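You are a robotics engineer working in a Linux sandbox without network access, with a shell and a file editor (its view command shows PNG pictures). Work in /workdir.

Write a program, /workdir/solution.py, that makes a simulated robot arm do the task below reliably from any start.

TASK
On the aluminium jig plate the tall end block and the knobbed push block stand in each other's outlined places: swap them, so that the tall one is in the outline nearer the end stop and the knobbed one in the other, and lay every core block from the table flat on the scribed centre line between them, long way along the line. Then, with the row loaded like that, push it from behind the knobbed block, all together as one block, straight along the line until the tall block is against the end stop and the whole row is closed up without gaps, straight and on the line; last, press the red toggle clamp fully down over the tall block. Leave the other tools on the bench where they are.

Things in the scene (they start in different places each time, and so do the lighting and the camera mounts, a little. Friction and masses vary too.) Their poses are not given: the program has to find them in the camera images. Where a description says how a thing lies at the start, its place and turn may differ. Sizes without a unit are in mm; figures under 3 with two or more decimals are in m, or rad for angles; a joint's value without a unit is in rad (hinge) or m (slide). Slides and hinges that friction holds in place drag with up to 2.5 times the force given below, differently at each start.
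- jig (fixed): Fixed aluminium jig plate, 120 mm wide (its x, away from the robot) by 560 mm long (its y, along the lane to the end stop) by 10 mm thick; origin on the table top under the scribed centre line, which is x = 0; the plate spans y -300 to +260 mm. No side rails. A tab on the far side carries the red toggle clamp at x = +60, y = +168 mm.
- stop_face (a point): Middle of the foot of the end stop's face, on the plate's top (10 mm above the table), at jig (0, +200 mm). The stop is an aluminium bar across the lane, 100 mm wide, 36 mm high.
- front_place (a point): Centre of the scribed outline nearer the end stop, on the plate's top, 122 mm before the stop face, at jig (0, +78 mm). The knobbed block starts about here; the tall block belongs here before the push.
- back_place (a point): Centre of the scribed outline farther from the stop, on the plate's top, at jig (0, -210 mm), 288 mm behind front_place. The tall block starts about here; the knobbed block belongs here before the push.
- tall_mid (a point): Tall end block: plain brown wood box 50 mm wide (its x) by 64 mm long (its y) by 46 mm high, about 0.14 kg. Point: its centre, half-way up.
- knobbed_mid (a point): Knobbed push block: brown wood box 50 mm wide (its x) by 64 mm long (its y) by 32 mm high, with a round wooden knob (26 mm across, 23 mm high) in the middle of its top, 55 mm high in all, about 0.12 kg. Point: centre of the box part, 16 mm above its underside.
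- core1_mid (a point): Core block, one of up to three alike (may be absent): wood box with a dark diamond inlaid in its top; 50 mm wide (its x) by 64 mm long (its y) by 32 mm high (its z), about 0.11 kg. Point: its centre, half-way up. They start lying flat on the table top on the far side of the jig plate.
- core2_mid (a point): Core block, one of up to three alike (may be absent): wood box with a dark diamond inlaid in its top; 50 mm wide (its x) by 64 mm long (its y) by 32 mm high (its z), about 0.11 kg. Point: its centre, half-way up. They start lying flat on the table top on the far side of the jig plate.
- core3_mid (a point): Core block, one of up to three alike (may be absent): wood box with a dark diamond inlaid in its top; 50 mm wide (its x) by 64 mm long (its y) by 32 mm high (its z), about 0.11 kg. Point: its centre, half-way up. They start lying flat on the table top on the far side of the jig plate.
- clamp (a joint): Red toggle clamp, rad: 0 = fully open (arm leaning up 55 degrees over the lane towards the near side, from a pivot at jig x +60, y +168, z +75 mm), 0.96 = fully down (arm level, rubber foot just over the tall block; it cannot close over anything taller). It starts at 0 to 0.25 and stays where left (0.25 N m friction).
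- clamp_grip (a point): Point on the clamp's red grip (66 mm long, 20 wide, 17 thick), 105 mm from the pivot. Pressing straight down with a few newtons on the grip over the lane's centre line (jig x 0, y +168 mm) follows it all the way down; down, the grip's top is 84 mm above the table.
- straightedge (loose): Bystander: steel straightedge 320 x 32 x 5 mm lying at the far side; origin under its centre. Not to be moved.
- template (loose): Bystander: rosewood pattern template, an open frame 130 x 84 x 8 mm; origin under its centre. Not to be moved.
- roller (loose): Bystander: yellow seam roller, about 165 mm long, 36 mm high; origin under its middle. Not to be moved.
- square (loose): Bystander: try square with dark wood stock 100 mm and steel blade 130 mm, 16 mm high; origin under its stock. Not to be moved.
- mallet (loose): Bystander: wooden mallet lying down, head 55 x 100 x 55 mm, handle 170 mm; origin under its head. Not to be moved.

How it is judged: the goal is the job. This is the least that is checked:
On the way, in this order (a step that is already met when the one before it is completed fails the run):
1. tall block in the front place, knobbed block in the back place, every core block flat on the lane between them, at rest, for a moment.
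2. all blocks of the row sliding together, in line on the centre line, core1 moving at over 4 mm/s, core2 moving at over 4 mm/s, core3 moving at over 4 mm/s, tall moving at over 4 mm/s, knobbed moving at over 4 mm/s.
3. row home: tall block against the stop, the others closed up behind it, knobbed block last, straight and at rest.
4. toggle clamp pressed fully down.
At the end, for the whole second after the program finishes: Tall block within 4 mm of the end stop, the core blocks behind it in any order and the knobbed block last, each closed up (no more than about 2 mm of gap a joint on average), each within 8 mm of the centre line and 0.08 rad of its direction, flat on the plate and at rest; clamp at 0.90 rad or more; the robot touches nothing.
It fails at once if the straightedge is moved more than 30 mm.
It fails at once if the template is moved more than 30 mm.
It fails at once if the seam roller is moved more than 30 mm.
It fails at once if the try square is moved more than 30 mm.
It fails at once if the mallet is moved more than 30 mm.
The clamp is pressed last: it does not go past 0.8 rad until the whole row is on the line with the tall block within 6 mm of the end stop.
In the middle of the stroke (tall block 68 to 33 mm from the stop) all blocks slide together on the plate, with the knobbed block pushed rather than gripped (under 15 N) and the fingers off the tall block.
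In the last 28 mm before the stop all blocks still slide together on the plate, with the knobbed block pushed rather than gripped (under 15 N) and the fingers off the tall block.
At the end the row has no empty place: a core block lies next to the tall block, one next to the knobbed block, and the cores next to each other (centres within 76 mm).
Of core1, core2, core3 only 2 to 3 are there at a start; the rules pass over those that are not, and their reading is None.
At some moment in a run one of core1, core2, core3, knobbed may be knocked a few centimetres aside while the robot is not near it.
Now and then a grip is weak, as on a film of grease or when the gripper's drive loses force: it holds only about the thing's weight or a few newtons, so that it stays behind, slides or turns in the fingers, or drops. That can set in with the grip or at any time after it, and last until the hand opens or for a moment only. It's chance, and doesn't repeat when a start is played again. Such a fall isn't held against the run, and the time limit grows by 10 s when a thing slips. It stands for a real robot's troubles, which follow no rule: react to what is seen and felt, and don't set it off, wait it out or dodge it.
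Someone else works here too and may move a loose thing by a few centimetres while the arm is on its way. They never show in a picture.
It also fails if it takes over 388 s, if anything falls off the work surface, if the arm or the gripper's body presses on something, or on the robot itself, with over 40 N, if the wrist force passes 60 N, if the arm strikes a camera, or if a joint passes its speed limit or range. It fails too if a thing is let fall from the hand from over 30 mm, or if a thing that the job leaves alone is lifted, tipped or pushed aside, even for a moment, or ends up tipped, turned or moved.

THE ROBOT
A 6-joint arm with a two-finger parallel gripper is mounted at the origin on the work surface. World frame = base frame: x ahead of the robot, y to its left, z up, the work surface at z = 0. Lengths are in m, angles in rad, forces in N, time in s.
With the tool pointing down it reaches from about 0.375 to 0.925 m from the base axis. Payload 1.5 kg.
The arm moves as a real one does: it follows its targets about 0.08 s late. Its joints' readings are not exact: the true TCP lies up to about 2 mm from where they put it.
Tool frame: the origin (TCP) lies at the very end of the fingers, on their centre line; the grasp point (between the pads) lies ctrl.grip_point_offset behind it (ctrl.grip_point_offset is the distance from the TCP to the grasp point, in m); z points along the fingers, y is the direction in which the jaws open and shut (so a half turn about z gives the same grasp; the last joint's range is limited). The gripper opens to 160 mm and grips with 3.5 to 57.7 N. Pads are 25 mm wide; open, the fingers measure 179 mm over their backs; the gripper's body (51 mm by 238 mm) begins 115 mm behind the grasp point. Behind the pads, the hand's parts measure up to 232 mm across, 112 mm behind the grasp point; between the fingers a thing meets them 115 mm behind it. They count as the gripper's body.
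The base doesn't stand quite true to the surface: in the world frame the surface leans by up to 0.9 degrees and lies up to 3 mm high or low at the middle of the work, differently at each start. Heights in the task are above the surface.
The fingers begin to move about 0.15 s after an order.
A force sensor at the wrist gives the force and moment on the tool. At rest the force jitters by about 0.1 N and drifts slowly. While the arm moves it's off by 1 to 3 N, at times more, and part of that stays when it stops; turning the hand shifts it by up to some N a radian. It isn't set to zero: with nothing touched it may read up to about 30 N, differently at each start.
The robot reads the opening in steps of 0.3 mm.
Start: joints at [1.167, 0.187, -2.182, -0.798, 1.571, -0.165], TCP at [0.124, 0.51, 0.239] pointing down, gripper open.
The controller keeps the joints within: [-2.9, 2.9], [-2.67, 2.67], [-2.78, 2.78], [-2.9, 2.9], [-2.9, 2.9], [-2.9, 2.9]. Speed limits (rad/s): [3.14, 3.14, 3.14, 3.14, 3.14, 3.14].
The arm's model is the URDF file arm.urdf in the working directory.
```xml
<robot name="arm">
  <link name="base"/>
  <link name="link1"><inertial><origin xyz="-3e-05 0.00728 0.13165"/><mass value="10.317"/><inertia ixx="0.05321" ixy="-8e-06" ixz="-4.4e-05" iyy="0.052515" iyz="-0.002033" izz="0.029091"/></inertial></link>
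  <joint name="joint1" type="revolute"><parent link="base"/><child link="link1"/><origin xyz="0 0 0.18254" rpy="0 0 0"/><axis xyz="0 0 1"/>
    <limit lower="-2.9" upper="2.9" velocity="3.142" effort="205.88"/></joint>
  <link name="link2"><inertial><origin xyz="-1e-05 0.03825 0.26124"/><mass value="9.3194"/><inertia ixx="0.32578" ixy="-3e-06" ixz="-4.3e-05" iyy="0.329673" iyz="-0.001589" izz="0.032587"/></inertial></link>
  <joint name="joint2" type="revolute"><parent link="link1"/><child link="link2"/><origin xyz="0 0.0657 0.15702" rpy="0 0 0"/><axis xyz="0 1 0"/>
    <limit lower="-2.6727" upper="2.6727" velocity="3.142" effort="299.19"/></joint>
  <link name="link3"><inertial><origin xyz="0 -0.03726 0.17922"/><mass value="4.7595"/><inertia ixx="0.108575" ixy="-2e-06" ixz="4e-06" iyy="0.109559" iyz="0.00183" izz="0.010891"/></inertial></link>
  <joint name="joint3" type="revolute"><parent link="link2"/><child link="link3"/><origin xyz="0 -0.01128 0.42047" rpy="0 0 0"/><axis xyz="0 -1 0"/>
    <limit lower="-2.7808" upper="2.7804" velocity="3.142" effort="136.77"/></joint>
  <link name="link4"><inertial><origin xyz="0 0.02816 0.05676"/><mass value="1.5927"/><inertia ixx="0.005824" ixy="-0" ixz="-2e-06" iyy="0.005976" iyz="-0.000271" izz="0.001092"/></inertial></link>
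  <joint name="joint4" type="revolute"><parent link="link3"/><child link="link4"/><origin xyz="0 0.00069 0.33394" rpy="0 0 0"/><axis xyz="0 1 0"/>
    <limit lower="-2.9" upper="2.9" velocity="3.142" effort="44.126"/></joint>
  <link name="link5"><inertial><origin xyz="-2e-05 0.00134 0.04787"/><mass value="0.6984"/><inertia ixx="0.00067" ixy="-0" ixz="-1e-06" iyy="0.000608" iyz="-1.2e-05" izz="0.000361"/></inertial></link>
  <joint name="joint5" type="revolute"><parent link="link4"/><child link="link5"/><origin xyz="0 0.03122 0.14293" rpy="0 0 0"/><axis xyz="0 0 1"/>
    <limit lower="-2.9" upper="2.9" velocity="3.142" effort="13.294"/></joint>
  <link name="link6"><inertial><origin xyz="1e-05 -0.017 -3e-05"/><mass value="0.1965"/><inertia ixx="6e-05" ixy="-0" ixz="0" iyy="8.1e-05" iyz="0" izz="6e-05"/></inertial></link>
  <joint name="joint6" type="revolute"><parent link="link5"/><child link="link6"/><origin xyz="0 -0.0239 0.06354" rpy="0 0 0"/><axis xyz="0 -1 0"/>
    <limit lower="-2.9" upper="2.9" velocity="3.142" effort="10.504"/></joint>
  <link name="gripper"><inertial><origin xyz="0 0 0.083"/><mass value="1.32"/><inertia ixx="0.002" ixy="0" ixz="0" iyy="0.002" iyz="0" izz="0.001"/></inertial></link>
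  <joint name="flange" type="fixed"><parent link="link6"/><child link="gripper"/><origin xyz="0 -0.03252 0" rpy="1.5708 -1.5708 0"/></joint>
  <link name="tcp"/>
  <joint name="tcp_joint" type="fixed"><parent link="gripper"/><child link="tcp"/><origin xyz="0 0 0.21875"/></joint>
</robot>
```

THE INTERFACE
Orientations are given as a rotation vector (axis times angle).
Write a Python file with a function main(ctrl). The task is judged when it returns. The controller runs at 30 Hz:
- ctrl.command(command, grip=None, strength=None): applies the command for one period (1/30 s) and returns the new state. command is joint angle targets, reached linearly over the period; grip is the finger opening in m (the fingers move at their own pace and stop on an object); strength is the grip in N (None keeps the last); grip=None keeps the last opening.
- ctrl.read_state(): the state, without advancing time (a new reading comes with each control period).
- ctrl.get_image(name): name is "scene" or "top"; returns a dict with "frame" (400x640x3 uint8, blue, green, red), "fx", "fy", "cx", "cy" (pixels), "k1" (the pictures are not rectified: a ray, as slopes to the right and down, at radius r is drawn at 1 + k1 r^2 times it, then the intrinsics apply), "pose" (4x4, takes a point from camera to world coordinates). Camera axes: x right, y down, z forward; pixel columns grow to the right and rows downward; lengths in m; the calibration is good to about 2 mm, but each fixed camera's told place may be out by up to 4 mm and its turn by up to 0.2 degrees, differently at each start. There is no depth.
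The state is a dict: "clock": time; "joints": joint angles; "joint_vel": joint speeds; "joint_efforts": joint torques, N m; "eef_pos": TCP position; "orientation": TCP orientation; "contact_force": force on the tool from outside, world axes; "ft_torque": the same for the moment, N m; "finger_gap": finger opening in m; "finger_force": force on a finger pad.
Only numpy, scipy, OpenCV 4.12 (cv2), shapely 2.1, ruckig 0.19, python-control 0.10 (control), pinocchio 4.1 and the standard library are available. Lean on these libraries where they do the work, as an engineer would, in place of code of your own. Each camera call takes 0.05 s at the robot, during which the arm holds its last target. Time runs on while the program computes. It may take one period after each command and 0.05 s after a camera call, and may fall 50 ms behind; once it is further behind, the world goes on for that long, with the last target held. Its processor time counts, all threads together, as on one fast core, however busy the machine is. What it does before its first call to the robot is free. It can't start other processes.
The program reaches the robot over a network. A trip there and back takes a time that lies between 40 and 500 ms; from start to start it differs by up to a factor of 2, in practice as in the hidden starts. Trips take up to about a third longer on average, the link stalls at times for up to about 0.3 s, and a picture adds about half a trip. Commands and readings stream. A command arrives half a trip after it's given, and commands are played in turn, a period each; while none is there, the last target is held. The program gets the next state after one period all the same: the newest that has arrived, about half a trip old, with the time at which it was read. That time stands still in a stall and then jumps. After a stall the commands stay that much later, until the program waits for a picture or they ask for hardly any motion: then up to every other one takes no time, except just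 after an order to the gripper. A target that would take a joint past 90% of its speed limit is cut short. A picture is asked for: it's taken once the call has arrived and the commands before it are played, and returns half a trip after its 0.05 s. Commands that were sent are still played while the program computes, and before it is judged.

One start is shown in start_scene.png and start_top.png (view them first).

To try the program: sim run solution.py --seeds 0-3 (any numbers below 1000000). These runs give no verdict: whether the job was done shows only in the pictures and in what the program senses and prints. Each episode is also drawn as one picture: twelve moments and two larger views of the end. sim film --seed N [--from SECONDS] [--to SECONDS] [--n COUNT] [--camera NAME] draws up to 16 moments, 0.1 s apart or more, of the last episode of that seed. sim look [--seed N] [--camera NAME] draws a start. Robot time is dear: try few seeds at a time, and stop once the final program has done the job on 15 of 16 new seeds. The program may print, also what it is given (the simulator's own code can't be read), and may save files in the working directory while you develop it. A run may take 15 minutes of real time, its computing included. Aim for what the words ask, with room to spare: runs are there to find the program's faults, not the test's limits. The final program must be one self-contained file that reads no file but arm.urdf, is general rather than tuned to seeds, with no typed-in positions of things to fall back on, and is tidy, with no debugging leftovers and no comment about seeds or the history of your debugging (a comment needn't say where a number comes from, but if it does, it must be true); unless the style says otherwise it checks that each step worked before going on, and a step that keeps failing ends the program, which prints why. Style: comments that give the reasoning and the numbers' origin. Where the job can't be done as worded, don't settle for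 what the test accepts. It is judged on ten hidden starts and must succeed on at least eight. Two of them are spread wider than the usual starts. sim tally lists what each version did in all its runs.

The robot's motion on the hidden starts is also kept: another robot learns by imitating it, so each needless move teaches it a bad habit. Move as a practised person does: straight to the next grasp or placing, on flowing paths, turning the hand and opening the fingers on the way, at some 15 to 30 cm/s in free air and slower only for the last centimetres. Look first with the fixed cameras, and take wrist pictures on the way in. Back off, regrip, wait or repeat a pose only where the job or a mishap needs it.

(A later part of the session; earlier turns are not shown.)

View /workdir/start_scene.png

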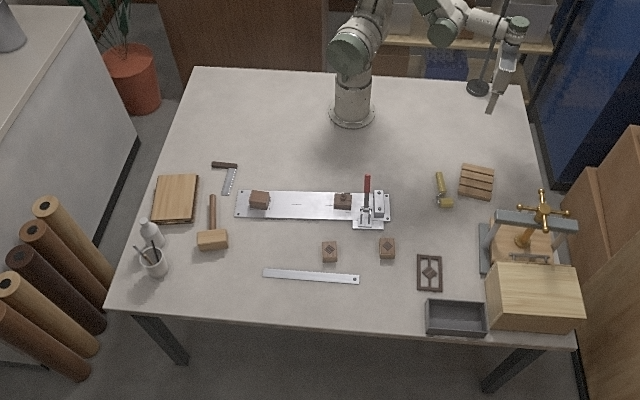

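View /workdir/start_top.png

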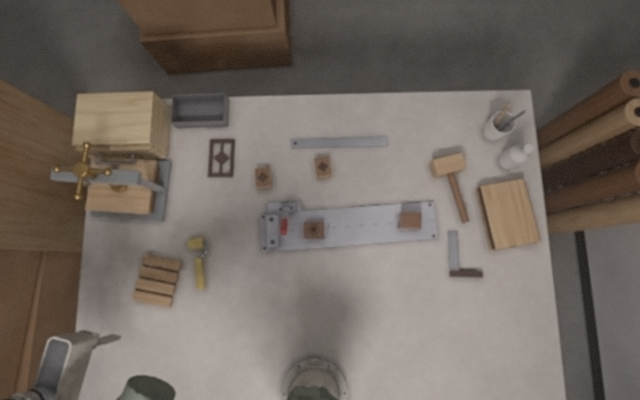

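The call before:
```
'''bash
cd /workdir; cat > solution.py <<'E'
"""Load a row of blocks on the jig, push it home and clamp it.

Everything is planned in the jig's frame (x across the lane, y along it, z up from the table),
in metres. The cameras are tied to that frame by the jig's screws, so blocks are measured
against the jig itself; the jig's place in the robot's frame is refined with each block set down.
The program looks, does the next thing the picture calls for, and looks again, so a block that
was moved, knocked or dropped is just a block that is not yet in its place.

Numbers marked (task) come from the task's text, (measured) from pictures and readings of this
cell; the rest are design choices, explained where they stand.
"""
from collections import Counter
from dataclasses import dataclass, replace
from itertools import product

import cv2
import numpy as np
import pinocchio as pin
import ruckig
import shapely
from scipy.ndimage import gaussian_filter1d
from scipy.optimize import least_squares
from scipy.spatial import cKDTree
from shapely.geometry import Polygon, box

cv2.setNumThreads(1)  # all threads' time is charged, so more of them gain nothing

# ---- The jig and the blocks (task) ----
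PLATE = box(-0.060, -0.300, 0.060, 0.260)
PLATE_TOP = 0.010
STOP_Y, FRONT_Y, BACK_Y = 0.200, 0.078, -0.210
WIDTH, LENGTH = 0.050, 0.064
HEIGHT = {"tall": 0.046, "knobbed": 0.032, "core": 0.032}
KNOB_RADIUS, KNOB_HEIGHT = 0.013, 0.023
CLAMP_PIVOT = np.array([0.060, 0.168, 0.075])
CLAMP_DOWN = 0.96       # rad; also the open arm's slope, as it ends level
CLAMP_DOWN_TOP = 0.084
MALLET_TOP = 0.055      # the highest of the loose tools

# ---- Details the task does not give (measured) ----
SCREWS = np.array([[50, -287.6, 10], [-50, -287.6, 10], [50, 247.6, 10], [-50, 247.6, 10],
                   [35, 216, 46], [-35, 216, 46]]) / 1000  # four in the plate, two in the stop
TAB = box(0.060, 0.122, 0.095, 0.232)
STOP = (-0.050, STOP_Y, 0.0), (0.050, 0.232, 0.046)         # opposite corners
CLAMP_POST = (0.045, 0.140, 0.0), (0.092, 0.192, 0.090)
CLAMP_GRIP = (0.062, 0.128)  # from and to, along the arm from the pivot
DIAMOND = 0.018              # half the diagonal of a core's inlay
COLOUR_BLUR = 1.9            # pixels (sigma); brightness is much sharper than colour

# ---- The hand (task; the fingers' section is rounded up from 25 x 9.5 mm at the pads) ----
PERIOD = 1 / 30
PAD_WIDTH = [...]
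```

        if not fits or fits[0].misfit > GOOD_FIT:
            raise Failure(f"the {kind} block was not found on the plate")
        blocks.append(fits[0].block)
    probe = Block("core", np.array([0.2, 0, 0]))
    guesses = [probe.at(pose) for pose in top.search(probe, blocks, (0.2, 0.45), 8)]
    fits = [fit_block(guess, [scene, top], [g for g in guesses if g is not guess]) for guess in guesses]
    for fit in sorted(fits, key=lambda f: f.misfit):
        DEBUG("cand", fit)
        # The mallet's head is larger, yellower and has no inlay; the template is mostly holes.
        if (fit.misfit < GOOD_FIT and fit.mark > 0.2 and fit.hue > 0.45 and len(blocks) < 5
                and all(np.linalg.norm(fit.block.pose[:2] - b.pose[:2]) > 0.045 for b in blocks)):
            blocks.append(fit.block)
    if len(blocks) < 4:
        raise Failure(f"only {len(blocks) - 2} core block(s) found")
    for block in blocks:
        block.pose = sharpen(block, scene)
    return blocks


def find_clutter(views, blocks):
    """Wooden things that are not blocks: their pixels in each view, and their ground plans."""
    masks = [view.wood & ~view.hidden & (cv2.dilate(view.outlines(blocks).astype(np.uint8), np.ones((7, 7))) == 0)
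             for view in views]
    cell = 0.003
    plan = np.moveaxis(np.mgrid[-0.25:0.45:cell, -0.55:0.55:cell], 0, -1)
    points = np.dstack([plan, np.full(plan.shape[:2], MALLET_TOP / 2)])
    # What both cameras see at half the mallet's height is really there, not a side seen aslant.
    filled = np.min([cv2.remap(mask.astype(np.uint8), view.pixels(points).astype(np.float32), None, cv2.INTER_NEAREST)
                     for mask, view in zip(masks, views)], 0)
    contours = cv2.findContours(filled, cv2.RETR_EXTERNAL, cv2.CHAIN_APPROX_SIMPLE)[0]
    shapes = [Polygon(plan[c[:, 0, 1], c[:, 0, 0]]).buffer(cell / 2).simplify(cell)
              for c in contours if cv2.contourArea(c) * cell ** 2 > 0.02 ** 2]
    return [cv2.dilate(mask.astype(np.uint8), np.ones((5, 5))) > 0 for mask in masks], shapes


# ======================================================================================
# The arm
# ======================================================================================

def ramp(distance, speed, end_speed=0.0, braking=1.0):
    """Jerk-limited progress from 0 to 1 over a distance, one value per control period."""
    if distance < 1e-5:
        return np.ones(1)
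    spec, trajectory = ruckig.InputParameter(1), ruckig.Trajectory(1)
    spec.current_position, spec.target_position, spec.target_velocity = [0.0], [distance], [end_speed]
    spec.max_velocity, spec.max_acceleration, spec.min_acceleration = [speed], [1.0], [-braking]
    spec.max_jerk = [7.0]
    ruckig.Ruckig(1).calculate(spec, trajectory)
    times = np.linspace(0, trajectory.duration, int(np.ceil(trajectory.duration / PERIOD)) + 1)[1:]
    return np.array([trajectory.at_time(t)[0][0] for t in times]) / distance


def blend(start, strokes):
    """Poses from strokes (first period, displacement, progress) that may overlap in time."""
    ticks = np.arange(max(first + len(progress) for first, _, progress in strokes))
    return start + sum(np.outer(np.interp(ticks - first, np.arange(len(progress)), progress, left=0), step)
                       for first, step, progress in strokes)


def line(start, goal, speed, **limits):
    return blend(start, [(0, goal - start, ramp(np.linalg.norm((goal - start)[:3]), speed, **limits))])


def rectangles(poses, size, offset=(0, 0)):
    """Ground plans of a rectangle fixed to the hand (x along the jaws' travel), at several poses."""
    corners = SQUARE[:, :2] * size[:2] + offset
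    poses = np.atleast_2d(poses)
    c, s = np.cos(poses[:, 3:]), np.sin(poses[:, 3:])
    return shapely.polygons(np.dstack([poses[:, :1] + c * corners[:, 0] - s * corners[:, 1],
                                       poses[:, 1:2] + s * corners[:, 0] + c * corners[:, 1]]))


def finger_plans(poses, opening):
    return [rectangles(poses, FINGER, (side * (opening + FINGER[0]) / 2, 0)) for side in (-1, 1)]


class Arm:
    """Streams hand poses, given in the jig's frame, and reports what the hand feels."""

    POINT_DOWN = np.array([[0, 1.0, 0], [1, 0, 0], [0, 0, -1]])  # tool axes at yaw 0

    def __init__(self, ctrl, model, frame, covariance):
        self.ctrl, self.model, self.data, self.tcp = ctrl, model, model.createData(), model.getFrameId("tcp")
        self.state = ctrl.read_state()
        self.joints = np.array(self.state["joints"])
        self.opening = self.state["finger_gap"]
        self.covariance = covariance + np.diag([0.001 ** 2] * 3 + [0.002 ** 2] * 3)  # the arm's own error
        jaws = frame.rotation.T @ pin.exp3(np.array(self.state["orientation"]))[:, 1]
        self.pose = np.r_[frame.actInv(np.array(self.state["eef_pos"])), np.arctan2(jaws[1], jaws[0])]
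        self.set_frame(frame)

    def set_frame(self, frame):
        """Take a new jig frame; the small difference in tilt is faded in as the arm moves on."""
        pin.framesForwardKinematics(self.model, self.data, self.joints)
        self.frame, self.pose[:3] = frame, frame.actInv(self.data.oMf[self.tcp].translation)
        self.leftover = self.joints - self.solve(self.pose)

    def correct(self, terms, expected, noise):
        """Kalman update of the jig's frame from one measured length.

        terms are (direction in the jig's frame, fingertip point in the robot's); the points'
        components along their directions should add up to expected.
        """
        local = [(direction, self.frame.actInv(point)) for direction, point in terms]
        surprise = sum(direction @ point for direction, point in local) - expected
        row = sum(np.r_[direction, np.cross(point, direction)] for direction, point in local)
        variance = row @ self.covariance @ row + noise ** 2
        DEBUG("kalman", np.round(terms[0][0], 1), "%.1f +- %.1f" % (surprise * 1000, variance ** .5 * 1000))
        if surprise ** 2 < 9 * variance:  # beyond three sigma the block slipped or was knocked
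            gain = self.covariance @ row / variance
            self.covariance = self.covariance - np.outer(gain, gain) * variance
            self.set_frame(shifted(self.frame, gain * surprise))

    def solve(self, pose):
        goal = self.frame * pin.SE3(turn(pose[3]) @ self.POINT_DOWN, pose[:3])
        joints = self.joints.copy()
        for _ in range(20):
            jacobian = pin.computeFrameJacobian(self.model, self.data, joints, self.tcp, pin.LOCAL_WORLD_ALIGNED)
            now = pin.updateFramePlacement(self.model, self.data, self.tcp)
            error = np.r_[goal.translation - now.translation, pin.log3(goal.rotation @ now.rotation.T)]
            if abs(error).max() < 1e-6:
                return joints
            joints += np.linalg.solve(jacobian, error)
        raise Failure(f"the pose {pose.round(3)} is out of reach")

    def reach(self, x, y):
        return np.hypot(*self.frame.act(np.array([x, y, 0.0]))[:2])

    def facing(self, position, yaw):
        """The pose with the jaws along yaw that takes least turning and keeps the last joint in range."""
        there, here = (self.frame.act(np.array(p[:3], float)) for p in (position, self.pose))
        swing = np.arctan2(there[1], there[0]) - np.arctan2(here[1], here[0])
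        turns = wrap_half(yaw - self.pose[3]) + np.array([0, -np.pi, np.pi])
        # Pointing down, the last joint undoes the base's swing. Its limit is 2.9 rad (task).
        allowed = turns[abs(self.joints[5] + swing - turns) < 2.6]
        return np.r_[position, self.pose[3] + min(allowed, key=abs)]

    @property
    def tip(self):
        """The reported fingertip point, in the robot's frame."""
        return np.array(self.state["eef_pos"])

    @property
    def felt_pose(self):
        return np.r_[self.frame.actInv(self.tip), self.pose[3]]

    @property
    def force(self):
        return self.frame.rotation.T @ self.state["contact_force"]

    def step(self, pose, opening=None):
        order = opening if opening != self.opening else None
        self.opening = self.opening if opening is None else opening
        self.leftover *= 0.88
        self.joints, self.pose = self.solve(pose) + self.leftover, np.array(pose)
        self.state = self.ctrl.command(self.joints, order, None if order is None else GRIP_FORCE)

    def follow(self, poses, opening=None, holding=0.0, max_force=15.0):
        """Play poses; opening may differ from pose to pose. Stops if it bumps or loses its load."""
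        unloaded = self.force  # the sensor has no zero, and is up to 3 N off in motion (task)
        for index, (pose, gap) in enumerate(zip(poses, np.broadcast_to(opening, len(poses)))):
            self.step(pose, gap)
            if np.linalg.norm(self.force - unloaded) > max_force:
                self.step(self.felt_pose)  # the target has run on: take it back at once
                raise Mishap("bumped into something")
            if self.state["finger_gap"] < holding - 0.006:
                lost_at = self.felt_pose
                ahead = np.minimum(index + np.cumsum(np.linspace(1, 0, 8)), len(poses) - 1)
                for braking in np.array([np.interp(ahead, np.arange(len(poses)), axis) for axis in poses.T]).T:
                    self.step(braking)
                raise Mishap("lost the block", lost_at)

    def creep(self, direction, limit, unloaded, threshold, holding=0.0):
        """Creep on until the force against the motion has risen by threshold; False if it never does."""
        start = self.pose.copy()
        for _ in range(int(3 * limit / CREEP / PERIOD)):
            if (unloaded - self.force) @ direction[:3] > threshold:
                return True
            if self.state["finger_gap"] < holding - 0.006:
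                raise Mishap("lost the block", self.felt_pose)
            if (self.pose - start) @ direction > limit:
                break
            room = CREEP_LEAD - (self.pose - self.felt_pose) @ direction
            self.step(self.pose + direction * np.clip(room, 0, CREEP * PERIOD))
        return False

    def wait(self, condition, timeout=1.5):
        for _ in range(int(timeout / PERIOD)):
            if condition(self.state):
                return True
            self.step(self.pose)
        return False

    def solids(self):
        """Corners of boxes that enclose the hand and the links, for masking them in pictures."""
        pin.framesForwardKinematics(self.model, self.data, np.array(self.state["joints"]))
        to_jig, half = self.frame.inverse(), self.state["finger_gap"] / 2
        hand = [cuboid((-0.031, -0.124, -0.21), (0.031, 0.124, -0.118))]
        hand += [np.r_[cuboid((-0.017, side * (half - 0.004), 0.004), (0.017, side * (half + 0.014), 0.004)),
                       cuboid((-0.028, side * (half - 0.004), -0.12), (0.028, side * (half + 0.035), -0.12))]
                 for side in (-1, 1)]
        solids = [transform(to_jig * self.data.oMf[self.tcp], part) for part in hand]
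        hubs = [to_jig.act(self.data.oMi[joint].translation) for joint in range(2, 7)]
        for a, b, radius in zip(hubs, hubs[1:], (0.12, 0.09, 0.06, 0.06)):  # ample for each link
            ball = np.r_[CIRCLE[::2] + [0, 0, 0.7], CIRCLE[1::2] - [0, 0, 0.7]] * radius
            solids.append(np.r_[a + ball, b + ball])
        return solids


# ======================================================================================
# The job
# ======================================================================================

@dataclass
class Grasp:
    block: Block
    yaw: float      # direction of the jaws
    span: float     # the block's size between them
    opening: float
    play: float     # room on either side of each finger on the way down
    tip: np.ndarray = None  # the fingertips when the jaws had closed, in the robot's frame


class Job:
    def __init__(self, ctrl, model):
        self.ctrl = ctrl
        images = {name: ctrl.get_image(name) for name in ("top", "scene")}
        frame, covariance, self.cameras = locate_jig(images)
        self.arm = Arm(ctrl, model, frame, covariance)
        self.held, self.clamp = None, 0.0
        top, scene = (View(images[name], self.cameras[name], self.in_the_way()) for name in images)
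        self.blocks = find_blocks(scene, top)
        self.tall, self.knobbed, *self.cores = self.blocks
        masks, self.clutter = find_clutter([top, scene], self.blocks)
        self.clutter_masks = dict(zip(images, masks))
        self.slots = np.linspace(FRONT_Y, BACK_Y, len(self.blocks))  # even gaps: 8 mm with three cores
        self.placings = {}  # blocks set down and not yet measured there: (grasp, pose picked from, tip)
        self.handlings = Counter()
        DEBUG("start", self, scene, top)

    # ---- Looking ----

    def others(self, block=None):
        return [b for b in self.blocks if b is not block and not (self.held and b is self.held.block)]

    def in_the_way(self):
        solids = self.arm.solids() + [cuboid(*CLAMP_POST),
                                      np.r_[clamp_arm(self.clamp, 0, 0.135), clamp_arm(self.clamp + 0.25, 0, 0.135)]]
        if self.held:
            carried = cuboid((-0.032, -0.039, -GRIP_HEIGHT - 0.004), (0.032, 0.039, 0.045))
            solids.append(carried @ turn(self.arm.pose[3]).T + self.arm.pose[:3])
        return solids

    def view(self, name):
        image = self.ctrl.get_image(name)
        self.arm.state = self.ctrl.read_state()
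        view = View(image, self.cameras[name], self.in_the_way())
        view.hidden |= self.clutter_masks[name]
        return view

    def look(self):
        """Measure every block that is in sight, and search for those that have gone."""
        view, gone = self.view("scene"), []
        for block in self.others():
            block.seen, share = False, view.visible_share(block)
            if share < 0.6:
                # Too little shows to measure it, but what does show must still be wood.
                showing = view.outlines([block]) & ~view.hidden
                if share > 0.25 and view.wood[showing].mean() < 0.5:
                    gone.append(block)
                continue
            fit = fit_block(block, [view], self.others(block))
            DEBUG("fit", fit, share)
            if fit.misfit < GOOD_FIT and fit.block.is_at(block.pose, 0.008, 0.008, 0.15):
                block.pose, block.seen = sharpen(fit.block, view), True
            else:
                gone.append(block)
        lost = []
        for block in list(gone):
            if self.relocate(block, view, [b for b in self.others() if b not in gone]):
                gone.remove(block)
            else:
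                lost.append(block)
        self.calibrate()
        DEBUG("look", self, view)
        return lost

    def relocate(self, block, view, others):
        """Search around a block's last place for wood that no other block accounts for."""
        for span in (0.07, 0.25):
            fits = [fit_block(block.at(pose + [0, 0, quarter]), [view], others)
                    for pose in view.search(block, others, (span, span), 2) for quarter in (0, np.pi / 2)]
            DEBUG("relocate", block.kind, fits)
            fits = [fit for fit in fits if fit.misfit < GOOD_FIT and fit.hue > 0.45
                    and all(fit.block.footprint().intersection(b.footprint()).area < 4e-4 for b in others)]
            if fits:
                found = min(fits, key=lambda fit: fit.misfit).block
                print(f"the {block.kind} block is {1000 * np.linalg.norm(found.pose[:2] - block.pose[:2]):.0f} mm "
                      "from where it was expected")
                block.pose, block.seen = sharpen(found, view), view.visible_share(found) >= 0.6
                self.placings.pop(block, None)
                return True
        return False

    def survey(self):
        """Look; if a block cannot be found it may be behind the hand, so draw back and look again."""
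        if not self.look():
            return
        x, y, _, yaw = self.arm.pose
        self.travel(np.array([min(x, 0) - 0.02, y, 0.22, yaw]))
        lost = self.look()
        if lost:
            raise Failure(f"the {lost[0].kind} block cannot be found")

    def calibrate(self):
        """Compare where blocks were let go with where the camera now finds them."""
        for block in [b for b in self.placings if b.seen]:
            grasp, origin, tip, yaw = self.placings.pop(block)
            jaws, pads, _ = turn(yaw).T
            pads_before = turn(grasp.yaw)[:, 1]
            # The jaws centre a block; along the pads it keeps the offset it was picked with.
            self.arm.correct([(jaws, tip)], jaws[:2] @ block.pose[:2], 0.001)
            self.arm.correct([(pads, tip), (-pads_before, grasp.tip)],
                             pads[:2] @ block.pose[:2] - pads_before[:2] @ origin[:2], 0.0012)

    # ---- Free space ----

    def obstacles(self, skip=None):
        """Ground plans and heights of everything that stands above the plate."""
        fixed = [cuboid(*STOP), cuboid(*CLAMP_POST)]
        fixed += [clamp_arm(self.clamp, start, start + 0.034) for start in np.arange(4) * 0.034]
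        things = [(box(*corners.min(0)[:2], *corners.max(0)[:2]), corners[:, 2].max()) for corners in fixed]
        things += [(shape, MALLET_TOP) for shape in self.clutter]
        things += [(block.footprint(), block.top) for block in self.others(skip)]
        return np.array([shape for shape, _ in things]), np.array([top for _, top in things])

    def room(self, pose, opening, skip=None, load=None):
        """Least sideways distance from the hand at a pose, and its load, to anything at their level."""
        shapes, tops = self.obstacles(skip)
        parts = [(plan, pose[2]) for plan in finger_plans(pose, opening)] + [(load, 0.0)] * (load is not None)
        parts.append((rectangles(pose, BODY), pose[2] + BODY_ABOVE_TIPS - 0.005))
        return min(shapely.distance(plan, shapes[tops > level]).min(initial=1.0) for plan, level in parts)

    def travel(self, goal, opening=None, landing=None, lead_in=None):
        """Rise, cross and descend as one rounded motion, no higher than the things on the way need.

        landing gives the descent its own speed limits; lead_in is a small step that starts it off.
        """
        arm = self.arm
        lead_in = np.zeros(4) if lead_in is None else lead_in
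        start = arm.pose + lead_in
        step = goal - start
        # Lowest safe fingertip height along the way. Both ends may be tight spots, so the
        # clearance is tapered there, which makes the hand leave and arrive almost vertically.
        length = np.hypot(*step[:2]) + 0.04 * abs(step[3])  # as moved by a block's corner
        near_end = np.minimum(np.array([0, 1, 2, 3, 4, 6, 9]) / 1000 / max(length, 1e-6), 0.5)
        shares = np.unique(np.r_[near_end, 1 - near_end, np.linspace(0, 1, int(length / 0.015) + 2)])
        poses = start + np.outer(shares, step)
        from_end = np.minimum(shares, 1 - shares) * length
        margin = np.clip(1.5 * from_end - 0.001, -1e-4, CLEARANCE)
        gaps = [self.held.span] if self.held else {arm.opening, arm.opening if opening is None else opening}
        parts = [(plan, 0.0) for gap in gaps for plan in finger_plans(poses, gap)]
        parts.append((rectangles(poses, BODY), -BODY_ABOVE_TIPS))
        if self.held:
            parts.append((rectangles(poses, np.array([self.held.span, WIDTH + LENGTH - self.held.span])), GRIP_HEIGHT))
        shapes, tops = self.obstacles()
        lowest = np.minimum(PLATE_TOP + CLEARANCE + parts[-1][1],
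                            np.minimum(start[2] + 2 * shares * length, goal[2] + 2 * (1 - shares) * length))
        lowest = np.maximum(lowest, np.minimum(PLATE_TOP + CLEARANCE, np.minimum(start[2], goal[2])) - 1e-4)
        for plans, hang in parts:
            close = shapely.distance(plans[:, None], shapes) < margin[:, None]
            lowest = np.maximum(lowest, np.where(close, tops + hang + CLEARANCE, 0).max(1))
        in_the_air = lowest <= poses[:, 2] + 1e-4
        cruise = lowest[~in_the_air].max(initial=0) + 0.008  # a little more, to round the corners in
        rise, drop = max(cruise - start[2], 0), max(cruise - goal[2], 0)
        if landing and length < 0.15:  # from a look close by: line up first, then straight down
            drop = max(drop, -step[2])
        across = step + UP * (drop - rise)
        # Turning counts at 0.16 m per rad, which holds the wrist to 1.75 rad/s.
        progress = ramp(max(np.linalg.norm(across[:3]), 0.16 * abs(across[3])), SPEED)
        up, down = ramp(rise, SPEED), ramp(drop, **(landing or {"speed": SPEED}))
        delay = 4 if lead_in.any() else 0
        # Overlap the strokes as far as the heights allow, first at the start, then at the end.
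        needed = np.interp(progress, shares, lowest) - start[2] - progress * across[2] - 1e-4
        ticks = np.arange(len(progress))
        leave = next((k for k in range(len(up))
                      if np.all(rise * np.interp(ticks + k, np.arange(len(up)), up) >= needed)), len(up))
        risen = rise * np.interp(ticks + leave, np.arange(len(up)), up)
        sink = next((k for k in range(max(len(progress) - len(down), 0), len(progress))
                     if np.all(risen - drop * np.interp(ticks - k, np.arange(len(down)), down, left=0) >= needed)),
                    len(progress))
        path = blend(arm.pose, [(0, lead_in, ramp(np.linalg.norm(lead_in), SPEED)), (delay, UP * rise, up),
                                (delay + leave, across, progress), (delay + leave + sink, -UP * drop, down)])
        # The fingers take their next opening once they are clear of where they started.
        clear = delay + leave + (len(progress) // 4 if rise or across[2] > 0 else 0)
        orders = [None if tick < clear else opening for tick in range(len(path))]
        arm.follow(path, orders, self.held.span if self.held else 0.0)

    # ---- Choosing the next move ----

    def grasp(self, block):
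        """Across the width if the fingers fit beside it, else across the length."""
        options = []
        for quarter, span in ((0, WIDTH), (np.pi / 2, LENGTH)):
            pose = np.array([*block.pose[:2], block.floor + GRIP_HEIGHT, block.pose[2] + quarter])
            # Share the gap to the nearest neighbour evenly between the two sides of the finger.
            sides = np.array([0.018, 0.014, 0.011, 0.009, 0.007, 0.005, 0.003])
            plays = [min(side, self.room(pose, span + 2 * side, block)) for side in sides]
            best = np.argmax(plays)
            options.append(Grasp(block, pose[3], span, span + 2 * sides[best], plays[best]))
            if plays[best] >= 0.004:
                break
        return max(options, key=lambda option: option.play)

    def slot_options(self, block):
        return self.slots[:1] if block is self.tall else self.slots[-1:] if block is self.knobbed else self.slots[1:-1]

    def seated(self, block):
        """Half the task's 8 mm and well inside its 0.08 rad, leaving room for the push."""
        along = 0.008 if block in self.cores else 0.005
        return any(block.is_at([0, y, 0], 0.004, along, 0.06) for y in self.slot_options(block))

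    def spot_in_slot(self, block, y):
        """A pose in the slot, eased up to 3 mm away from a close neighbour; None if it is taken."""
        def room(shift):
            pose = np.array([0, y + shift, PLATE_TOP + GRIP_HEIGHT, 0])
            return min(0.007, self.room(pose, WIDTH + 0.008, block, block.at([0, y + shift, 0]).footprint()))

        shift = 0 if room(0) > 0.006 else max([0, 0.0015, -0.0015, 0.003, -0.003], key=room)
        return np.array([0, y + shift, 0]) if room(shift) > 0.003 else None

    def parking(self, block, yaw=0.0):
        """A free spot on the way to the block's slot; beside the plate if possible, to keep the lane clear."""
        goal = np.array([0, np.mean(self.slot_options(block))])
        spots = sorted(product((-0.11, 0.11, 0.0, 0.16), np.arange(-0.21, 0.11, 0.02)), key=lambda spot: (
            np.linalg.norm(spot - block.pose[:2]) + np.linalg.norm(spot - goal) + 0.2 * (spot[0] == 0)))
        for x, y in spots:
            # Room for the open fingers, and for the block whichever way round it is held.
            pose, load = np.array([x, y, GRIP_HEIGHT, 0]), shapely.Point(x, y).buffer(0.041)
            if (self.arm.reach(x, y) > 0.40 and self.room(pose, 0.085, block, load) > 0.01
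                    and np.linalg.norm((x, y) - block.pose[:2]) > 0.05 and (x or BACK_Y + 0.085 < y < FRONT_Y - 0.085)):
                return np.array([x, y, yaw])
        raise Failure(f"no room to put the {block.kind} block aside")

    def free_spots(self, block):
        spots = [self.spot_in_slot(block, y) for y in self.slot_options(block)]
        return [spot for spot in spots if spot is not None]

    def next_move(self, near=None):
        """The next (block, pose to put it in), or None when the row is loaded. near is preferred."""
        waiting = [block for block in self.blocks if not self.seated(block)]
        if not waiting:
            return None
        if self.tall in waiting:  # the swap comes first, while the lane is empty
            waiting = [block for block in waiting if block not in self.cores]

        def cost(move):
            block, spot = move
            way = np.linalg.norm(block.pose[:2] - spot[:2]) + 0.5 * np.linalg.norm(block.pose[:2] - self.arm.pose[:2])
            # The first core goes in the middle, where an error does no harm; measuring it there
            # is what calibrates the arm along the lane. Hemmed-in blocks wait for their neighbours.
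            off_centre = abs(spot[1] - np.mean(self.slots)) if block in self.cores else 0
            return (way + 3 * off_centre + 60 * max(0.008 - self.grasp(block).play, 0)
                    - (block is self.knobbed) - 2 * (block is near))

        moves = [(block, spot) for block in waiting for spot in self.free_spots(block)]
        if moves:
            return min(moves, key=cost)
        # Every slot that is wanted is obstructed: move what obstructs the first of them.
        block = waiting[0]
        y = next(y for y in self.slot_options(block)
                 if not any(b.is_at([0, y, 0], 0.004, 0.008, 0.06) and y in self.slot_options(b) for b in self.others(block)))
        wanted = block.at([0, y, 0]).footprint()
        blocker = min(self.others(block), key=lambda b: b.footprint().distance(wanted))
        spots = self.free_spots(blocker) if self.seated(blocker) else []
        return blocker, min(spots, key=lambda spot: abs(spot[1] - blocker.pose[1])) if spots else self.parking(blocker)

    # ---- Handling ----

    def approach(self, block):
        """Go to where the grasp starts: above the block and a little towards the base, out of its picture."""
        grasp = self.grasp(block)
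        x, y, _ = block.pose
        # The scene camera looks in at 33 degrees from the far side, past the hand's long body.
        jaws_across = abs(np.cos(grasp.yaw)) > 0.7
        back = 0.025 if jaws_across and self.arm.reach(x - 0.025, y) > 0.37 else 0.0
        height = block.floor + block.size[2] + (0.05 if not jaws_across else 0.06 if back else 0.09)
        pose = self.arm.facing([x - back, y, height], grasp.yaw)
        while self.room(pose, grasp.opening) < CLEARANCE:
            pose = pose + 0.01 * UP
        self.travel(pose, grasp.opening)

    def pick(self, block):
        arm, grasp = self.arm, self.grasp(block)
        if grasp.play < 0.002:
            raise Failure(f"no room for the fingers around the {block.kind} block")
        pose = arm.facing([*block.pose[:2], block.floor + GRIP_HEIGHT], grasp.yaw)
        self.travel(pose, grasp.opening, {"speed": 0.15 if grasp.play > 0.006 else 0.04, "braking": 0.5})
        arm.step(pose, 0.0)
        # A weak grip may show no force, so it is the jaws' stopping at the block's size that counts.
        recent = []

        def jaws_stopped(state):
            recent.append((state["clock"], state["finger_gap"]))
            earlier = [gap for clock, gap in recent if clock < state["clock"] - 0.06]
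            return earlier and earlier[-1] < grasp.opening - 0.002 and earlier[-1] - state["finger_gap"] < 0.0005

        arm.wait(jaws_stopped)
        DEBUG("gripped", arm.state["finger_gap"], arm.state["finger_force"], grasp.play)
        if abs(arm.state["finger_gap"] - grasp.span) > 0.004:
            raise Mishap(f"the jaws stopped at {1000 * arm.state['finger_gap']:.0f} mm")
        self.held = replace(grasp, yaw=pose[3], tip=arm.tip)

    def pose_to_leave(self, spot):
        """The hand's pose that puts the held block on the spot, given how it sits along the pads."""
        grasp, arm = self.held, self.arm
        offset = (np.r_[grasp.block.pose[:2], 0] - arm.frame.actInv(grasp.tip)) @ turn(grasp.yaw)[:, 1]
        height = grasp.block.at(spot).floor + arm.frame.actInv(grasp.tip)[2] - grasp.block.floor
        pose = arm.facing([*spot[:2], height], spot[2] + (grasp.span == LENGTH) * np.pi / 2)
        pose[:3] -= offset * turn(pose[3])[:, 1]
        return pose

    def place(self, spot):
        arm, grasp, block = self.arm, self.held, self.held.block
        if grasp.span == LENGTH:  # held by its ends it will not go between others: put it aside first
            spot = self.parking(block, np.pi / 2)
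        # From over a core the hand hides the lane. If a block there went unseen, and could have
        # been knocked into this slot, look again before lowering.
        unseen = [b for b in self.others() if not b.seen and b.footprint().distance(block.at(spot).footprint()) < 0.04]
        if unseen:
            pose = self.pose_to_leave(spot)
            self.travel(pose + UP * (max(b.top for b in unseen) + 2 * CLEARANCE - block.at(spot).floor))
            self.look()
            spots = self.free_spots(block) if spot[0] == 0 and grasp.span == WIDTH else []
            spot = min(spots, key=lambda s: abs(s[1] - spot[1])) if spots else self.parking(block)
        pose = self.pose_to_leave(spot)
        self.travel(pose + 0.0015 * UP, landing={"speed": 0.12, "end_speed": CREEP, "braking": 0.25})
        touched = arm.creep(-UP, 0.008, arm.force, 2.0, grasp.span)
        tip, origin = arm.tip, block.pose
        DEBUG("touched", touched, "%.1f" % (1000 * (arm.felt_pose - pose)[2]))
        if touched:
            arm.correct([(UP[:3], tip), (-UP[:3], grasp.tip)], block.at(spot).floor - block.floor, 0.0008)
        block.pose, block.seen = np.array(spot), False
        self.placings[block] = grasp, origin, tip, pose[3]
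        self.release(np.r_[arm.pose[:2], arm.felt_pose[2], arm.pose[3]], grasp.span)

    def release(self, pose, span):
        """Open by as much as the neighbours allow, easing the hand to pose."""
        sides = [side for side in (0.012, 0.008, 0.005) if self.room(pose, span + 2 * side) > 0.003]
        opening, self.held = span + 2 * max(sides, default=0.003), None
        self.arm.follow(np.linspace(self.arm.pose, pose, 4)[1:], opening, max_force=np.inf)
        if not self.arm.wait(lambda state: state["finger_gap"] > span + 0.003):
            raise Failure("the hand does not open")

    def recover(self, block, mishap):
        """Get the hand free and empty, and find out where the block is now."""
        arm = self.arm
        print(f"{block.kind} block: {mishap.args[0]}")
        if len(mishap.args) > 1:  # it fell, or stayed behind, below where the jaws closed on nothing
            lost_at = mishap.args[1]
            block.pose = np.array([*lost_at[:2], block.pose[2] + lost_at[3] - self.held.yaw])
            self.held = None
        elif self.held:
            arm.follow(line(arm.pose, arm.pose + 0.02 * UP, 0.1), max_force=np.inf)
            self.look()
            return self.place(self.parking(block))
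        elif arm.opening == 0:
            self.release(arm.pose, arm.state["finger_gap"])
        above = max(arm.pose[2], MALLET_TOP + 0.045)
        arm.follow(line(arm.pose, np.r_[arm.pose[:2], above, arm.pose[3]], SPEED), max_force=np.inf)
        self.survey()

    def load(self):
        """Move blocks until every one is in its slot; ends with the pushing fingers above their start."""
        near = None
        while True:
            move = self.next_move(near)
            if move is None:
                self.travel(self.behind_row() + UP * 0.07, PUSH_OPENING)
                self.survey()
                if self.next_move() is None:
                    return
                near = None
                continue
            block, spot = move
            self.handlings[block] += 0.5
            if self.handlings[block] > TRIES:
                raise Failure(f"the {block.kind} block could not be put in its place")
            try:
                if block is near and block.seen:
                    self.pick(block)
                    self.place(spot)
                    near = None
                else:
                    self.approach(block)
                    self.survey()
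                    near = block
            except Mishap as mishap:
                self.recover(block, mishap)
                near = block

    # ---- Pushing and clamping ----

    def behind_row(self):
        y = self.knobbed.pose[1] - LENGTH / 2 - PAD_WIDTH / 2 - 0.008
        return self.arm.facing([0, y, PLATE_TOP + 0.010], 0)

    def push(self):
        """Push the row with both fingers' edges, set apart so that they also keep it square."""
        arm = self.arm
        self.travel(self.behind_row(), PUSH_OPENING, {"speed": 0.15, "braking": 0.5})
        home = arm.pose.copy()
        home[1] = STOP_Y - len(self.blocks) * LENGTH - PAD_WIDTH / 2
        stroke = line(arm.pose, home - 0.003 * ALONG, 0.07, end_speed=CREEP, braking=0.08)
        unloaded = arm.force
        arm.follow(stroke)
        DEBUG("sliding", arm.force - unloaded)
        stopped = arm.creep(ALONG, 0.012, arm.force, 4.0)
        miss = arm.felt_pose[1] - home[1]
        DEBUG("stopped", stopped, miss, arm.force - unloaded)
        cores = sorted(self.cores, key=lambda block: -block.pose[1])
        for block, y in zip([self.tall, *cores, self.knobbed], self.home_slots()):
            block.pose = np.array([0, y, 0])
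        return stopped and abs(miss) < 0.006

    def home_slots(self):
        return STOP_Y - LENGTH * (0.5 + np.arange(len(self.blocks)))

    def closed_up(self):
        """How many blocks, counted from the stop, are home."""
        for count, y in enumerate(self.home_slots()):
            kind = [self.tall] if count == 0 else self.cores if count <= len(self.cores) else [self.knobbed]
            if not any(block.is_at([0, y, 0], 0.0065, 0.004, 0.07) for block in kind):
                return count
        return len(self.blocks)

    def over_clamp(self):
        return self.arm.facing([0, CLAMP_PIVOT[1], clamp_arm(self.clamp, *CLAMP_GRIP)[:, 2].max() + 0.02], 0)

    def press_clamp(self):
        """Press straight down over the centre line (task) until the clamp comes up hard."""
        arm = self.arm
        down = np.r_[0, CLAMP_PIVOT[1], CLAMP_DOWN_TOP, arm.pose[3]]
        unloaded = arm.force
        arm.follow(line(arm.pose, down + 0.006 * UP, 0.09, end_speed=CREEP, braking=0.1), max_force=30.0)
        DEBUG("pressing", arm.force - unloaded)
        # Its friction takes up to 10 N here (0.25 N m x 2.5 at 60 mm); more is the end of its travel.
        stopped = arm.creep(-UP, 0.014, unloaded, 14.0)
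        DEBUG("pressed", stopped, arm.felt_pose[2], arm.force - unloaded)
        pressed = stopped and abs(arm.felt_pose[2] - CLAMP_DOWN_TOP) < 0.007
        self.clamp = CLAMP_DOWN
        self.travel(down + [-0.06, 0, 0.08, 0], lead_in=0.02 * UP)
        return pressed

    def run(self):
        self.load()
        stopped = self.push()
        self.travel(self.over_clamp(), 0.0, lead_in=-0.005 * ALONG)
        self.survey()
        print("pushed", stopped, self.closed_up())
        pressed = self.press_clamp()
        self.survey()
        print("pressed", pressed, self.closed_up())


PUSH_OPENING = 0.026


def DEBUG(*a):
    pass


def main(ctrl):
    model = pin.buildModelFromUrdf("arm.urdf")
    try:
        Job(ctrl, model).run()
    except (Failure, Mishap) as reason:
        print("stopped:", reason.args[0])
E
cat > dev/t4.py <<'E'
import sys,time; sys.path.insert(0,'.')
import solution as S, pickle,glob,numpy as np,cv2, pinocchio as pin
np.set_printoptions(precision=1,suppress=True,linewidth=200)
class C:
    def __init__(s,d): s.d=d
    def get_image(s,n): return s.d[n]
    def read_state(s): return s.d['state']
M=pin.buildModelFromUrdf('arm.urdf'); cand=[]
S.DEBUG=lambda *a: cand.append(a[1]) if a[0]=='cand' else None
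rows=[]
for f in sorted(glob.glob('data/s*.pkl')):
    d=pickle.load(open(f,'rb')); n=len(cand); t=time.time(); j=S.Job(C(d),M); t=time.time()-t
    v=S.View(d['scene'],j.cameras['scene'],[]); v2=S.View(d['top'],j.cameras['top'],[])
    t2=time.time(); mv=j.next_move(); t2=time.time()-t2
    print(f[5:8],len(j.cores),'%.2f %.3f'%(t,t2),'clamp %.2f %.2f'%(v.clamp_angle(),v2.clamp_angle()),mv[0].kind,mv[1]*1000,np.array([j.grasp(b).play for b in j.blocks])*1000,' '.join('(%.2f %.2f %.2f)'%(c.misfit,c.mark,c.hue) for c in cand[n:] if c.misfit<.4))
E
OMP_NUM_THREADS=1 python dev/t4.py
```

```text
s00 2 0.76 0.010 clamp 0.00 0.08 knobbed [-110.  -70.    0.] [18. 18. 18. 18.] (0.04 0.47 0.65) (0.05 0.49 0.65) (0.10 0.08 0.58) (0.14 0.14 0.57) (0.17 -0.38 0.58) (0.31 -0.37 0.60)
s01 3 0.48 0.008 clamp 0.30 0.20 knobbed [-110.  -70.    0.] [18.  18.  12.7  9.4 11. ] (0.06 0.53 0.63) (0.06 0.54 0.63) (0.15 0.23 0.47) (0.23 -0.89 0.48)
s02 2 0.46 0.012 clamp 0.60 0.10 knobbed [110. -70.   0.] [18. 18. 18. 18.] (0.05 0.47 0.58) (0.05 0.46 0.59) (0.09 -0.10 0.47) (0.11 0.17 0.47)
s03 3 0.59 0.010 clamp 0.14 0.08 knobbed [ 110. -110.    0.] [18. 18. 18. 18. 18.] (0.04 0.38 0.63) (0.08 0.36 0.63) (0.11 0.39 0.63) (0.12 0.03 0.51) (0.15 -0.04 0.51)
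s04 3 0.49 0.008 clamp 0.72 0.02 knobbed [110. -70.   0.] [18. 18. 14. 18. 18.] (0.04 0.50 0.62) (0.05 0.46 0.60) (0.06 0.46 0.62) (0.12 -0.11 0.48) (0.14 -0.15 0.48) (0.16 0.07 0.48) (0.16 0.64 0.48)
s05 3 0.60 0.008 clamp 0.54 0.18 knobbed [-110.  -70.    0.] [18. 18. 18. 18. 18.] (0.05 0.39 0.61) (0.06 0.37 0.60) (0.09 0.06 0.47) (0.12 -0.42 0.47) (0.13 0.45 0.48) (0.24 0.55 0.50)
s06 3 0.51 0.016 clamp 0.58 0.18 knobbed [-110.  -90.    0.] [18.  18.  13.5 14.5  5. ] (0.06 0.57 0.61) (0.10 0.65 0.61) (0.11 0.04 0.52) (0.15 -0.02 0.52) (0.16 0.34 0.52)
s07 3 0.46 0.015 clamp 0.58 0.14 knobbed [-110. -190.    0.] [18. 18. 18. 18.  5.] (0.05 0.33 0.64) (0.05 0.30 0.63) (0.11 -0.12 0.52) (0.11 0.29 0.53) (0.23 -3.19 0.55)
s08 3 0.39 0.008 clamp 0.62 0.04 knobbed [110. -70.   0.] [18. 18. 18. 18. 18.] (0.05 0.40 0.65) (0.10 0.46 0.67) (0.19 0.33 0.59)
s09 3 0.46 0.018 clamp 0.06 0.04 knobbed [110. -10.   0.] [18.  18.  16.3 18.  11. ] (0.05 0.38 0.66) (0.05 0.33 0.65) (0.06 0.36 0.65) (0.19 0.37 0.58) (0.33 -1.21 0.43) (0.38 0.39 0.44)
s10 3 0.62 0.008 clamp 0.24 0.20 knobbed [110. -70.   0.] [18. 18. 18. 18. 18.] (0.04 0.59 0.66) (0.05 0.58 0.66) (0.10 0.67 0.63) (0.14 0.03 0.50) (0.14 -0.13 0.50) (0.18 0.78 0.50)
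s11 3 0.59 0.011 clamp 0.06 0.20 knobbed [ 110. -130.    0.] [18. 18. 18. 18. 18.] (0.04 0.55 0.63) (0.05 0.57 0.63) (0.13 -0.06 0.54) (0.14 -0.73 0.54) (0.17 0.85 0.55) (0.21 -0.55 0.54) (0.31 0.40 0.56)
s12 3 0.43 0.009 clamp 0.60 0.08 knobbed [110. -50.   0.] [18. 18. 18. 18. 18.] (0.04 0.50 0.64) (0.04 0.48 0.64) (0.05 0.50 0.66) (0.11 -0.21 0.54) (0.17 -0.21 0.55)
s13 2 0.47 0.007 clamp 0.24 0.12 knobbed [110. -70.   0.] [18. 18. 18. 18.] (0.05 0.37 0.62) (0.11 0.41 0.61) (0.20 0.36 0.47)
s14 2 0.63 0.012 clamp 0.60 0.14 knobbed [110.  30.   0.] [18. 18. 18. 18.] (0.04 0.57 0.61) (0.05 0.50 0.61) (0.10 -0.10 0.49) (0.16 -0.08 0.49) (0.19 0.14 0.50) (0.36 0.65 0.49)
s15 3 0.54 0.011 clamp 0.64 0.22 knobbed [-110.  -70.    0.] [18. 18. 18. 18. 18.] (0.06 0.44 0.63) (0.11 0.44 0.61) (0.11 -0.11 0.46) (0.13 1.08 0.47) (0.13 0.12 0.46) (0.33 0.14 0.46)
s16 2 0.49 0.007 clamp 0.60 0.16 knobbed [110. -70.   0.] [18.  18.  16.8 18. ] (0.04 0.37 0.63) (0.05 0.38 0.63) (0.14 0.02 0.50) (0.15 -0.04 0.50) (0.23 0.31 0.49) (0.32 -0.31 0.54)
s17 2 0.38 0.008 clamp 0.24 0.14 knobbed [-110.  -70.    0.] [18. 18. 18. 18.] (0.04 0.35 0.60) (0.11 0.35 0.60)
s18 3 0.46 0.013 clamp 0.34 0.22 knobbed [110.  10.   0.] [18.  18.  18.  18.  15.8] (0.05 0.56 0.64) (0.08 0.58 0.65) (0.13 -0.23 0.45) (0.16 0.69 0.46) (0.19 -0.21 0.45) (0.39 -0.64 0.45)
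s19 2 0.44 0.008 clamp 0.62 0.22 knobbed [-110.  -70.    0.] [18. 18. 18. 18.] (0.04 0.50 0.59) (0.05 0.49 0.58) (0.22 0.39 0.48)
s20 3 0.52 0.009 clamp 0.56 0.08 knobbed [110. -70.   0.] [18. 18. 18. 18. 18.] (0.04 0.54 0.67) (0.04 0.53 0.68) (0.08 0.57 0.69) (0.14 0.42 0.54) (0.16 0.12 0.53)
s21 3 0.59 0.011 clamp 0.14 0.06 knobbed [-110.  -70.    0.] [18. 18. 18. 18. 18.] (0.04 0.45 0.67) (0.05 0.44 0.67) (0.07 0.48 0.68) (0.40 -0.95 0.38)
s22 3 0.63 0.010 clamp 0.70 0.02 knobbed [110. -70.   0.] [18.  18.  18.  18.  17.8] (0.05 0.50 0.65) (0.06 0.49 0.67) (0.07 0.46 0.67) (0.09 0.06 0.50) (0.11 -0.01 0.49) (0.12 0.83 0.50) (0.15 -0.33 0.50)
s23 2 0.51 0.009 clamp 0.32 0.12 knobbed [-110.  -70.    0.] [18.  18.  13.4 13.6] (0.05 0.45 0.61) (0.05 0.48 0.61) (0.11 0.04 0.43) (0.13 -0.09 0.44) (0.23 0.08 0.43)
```

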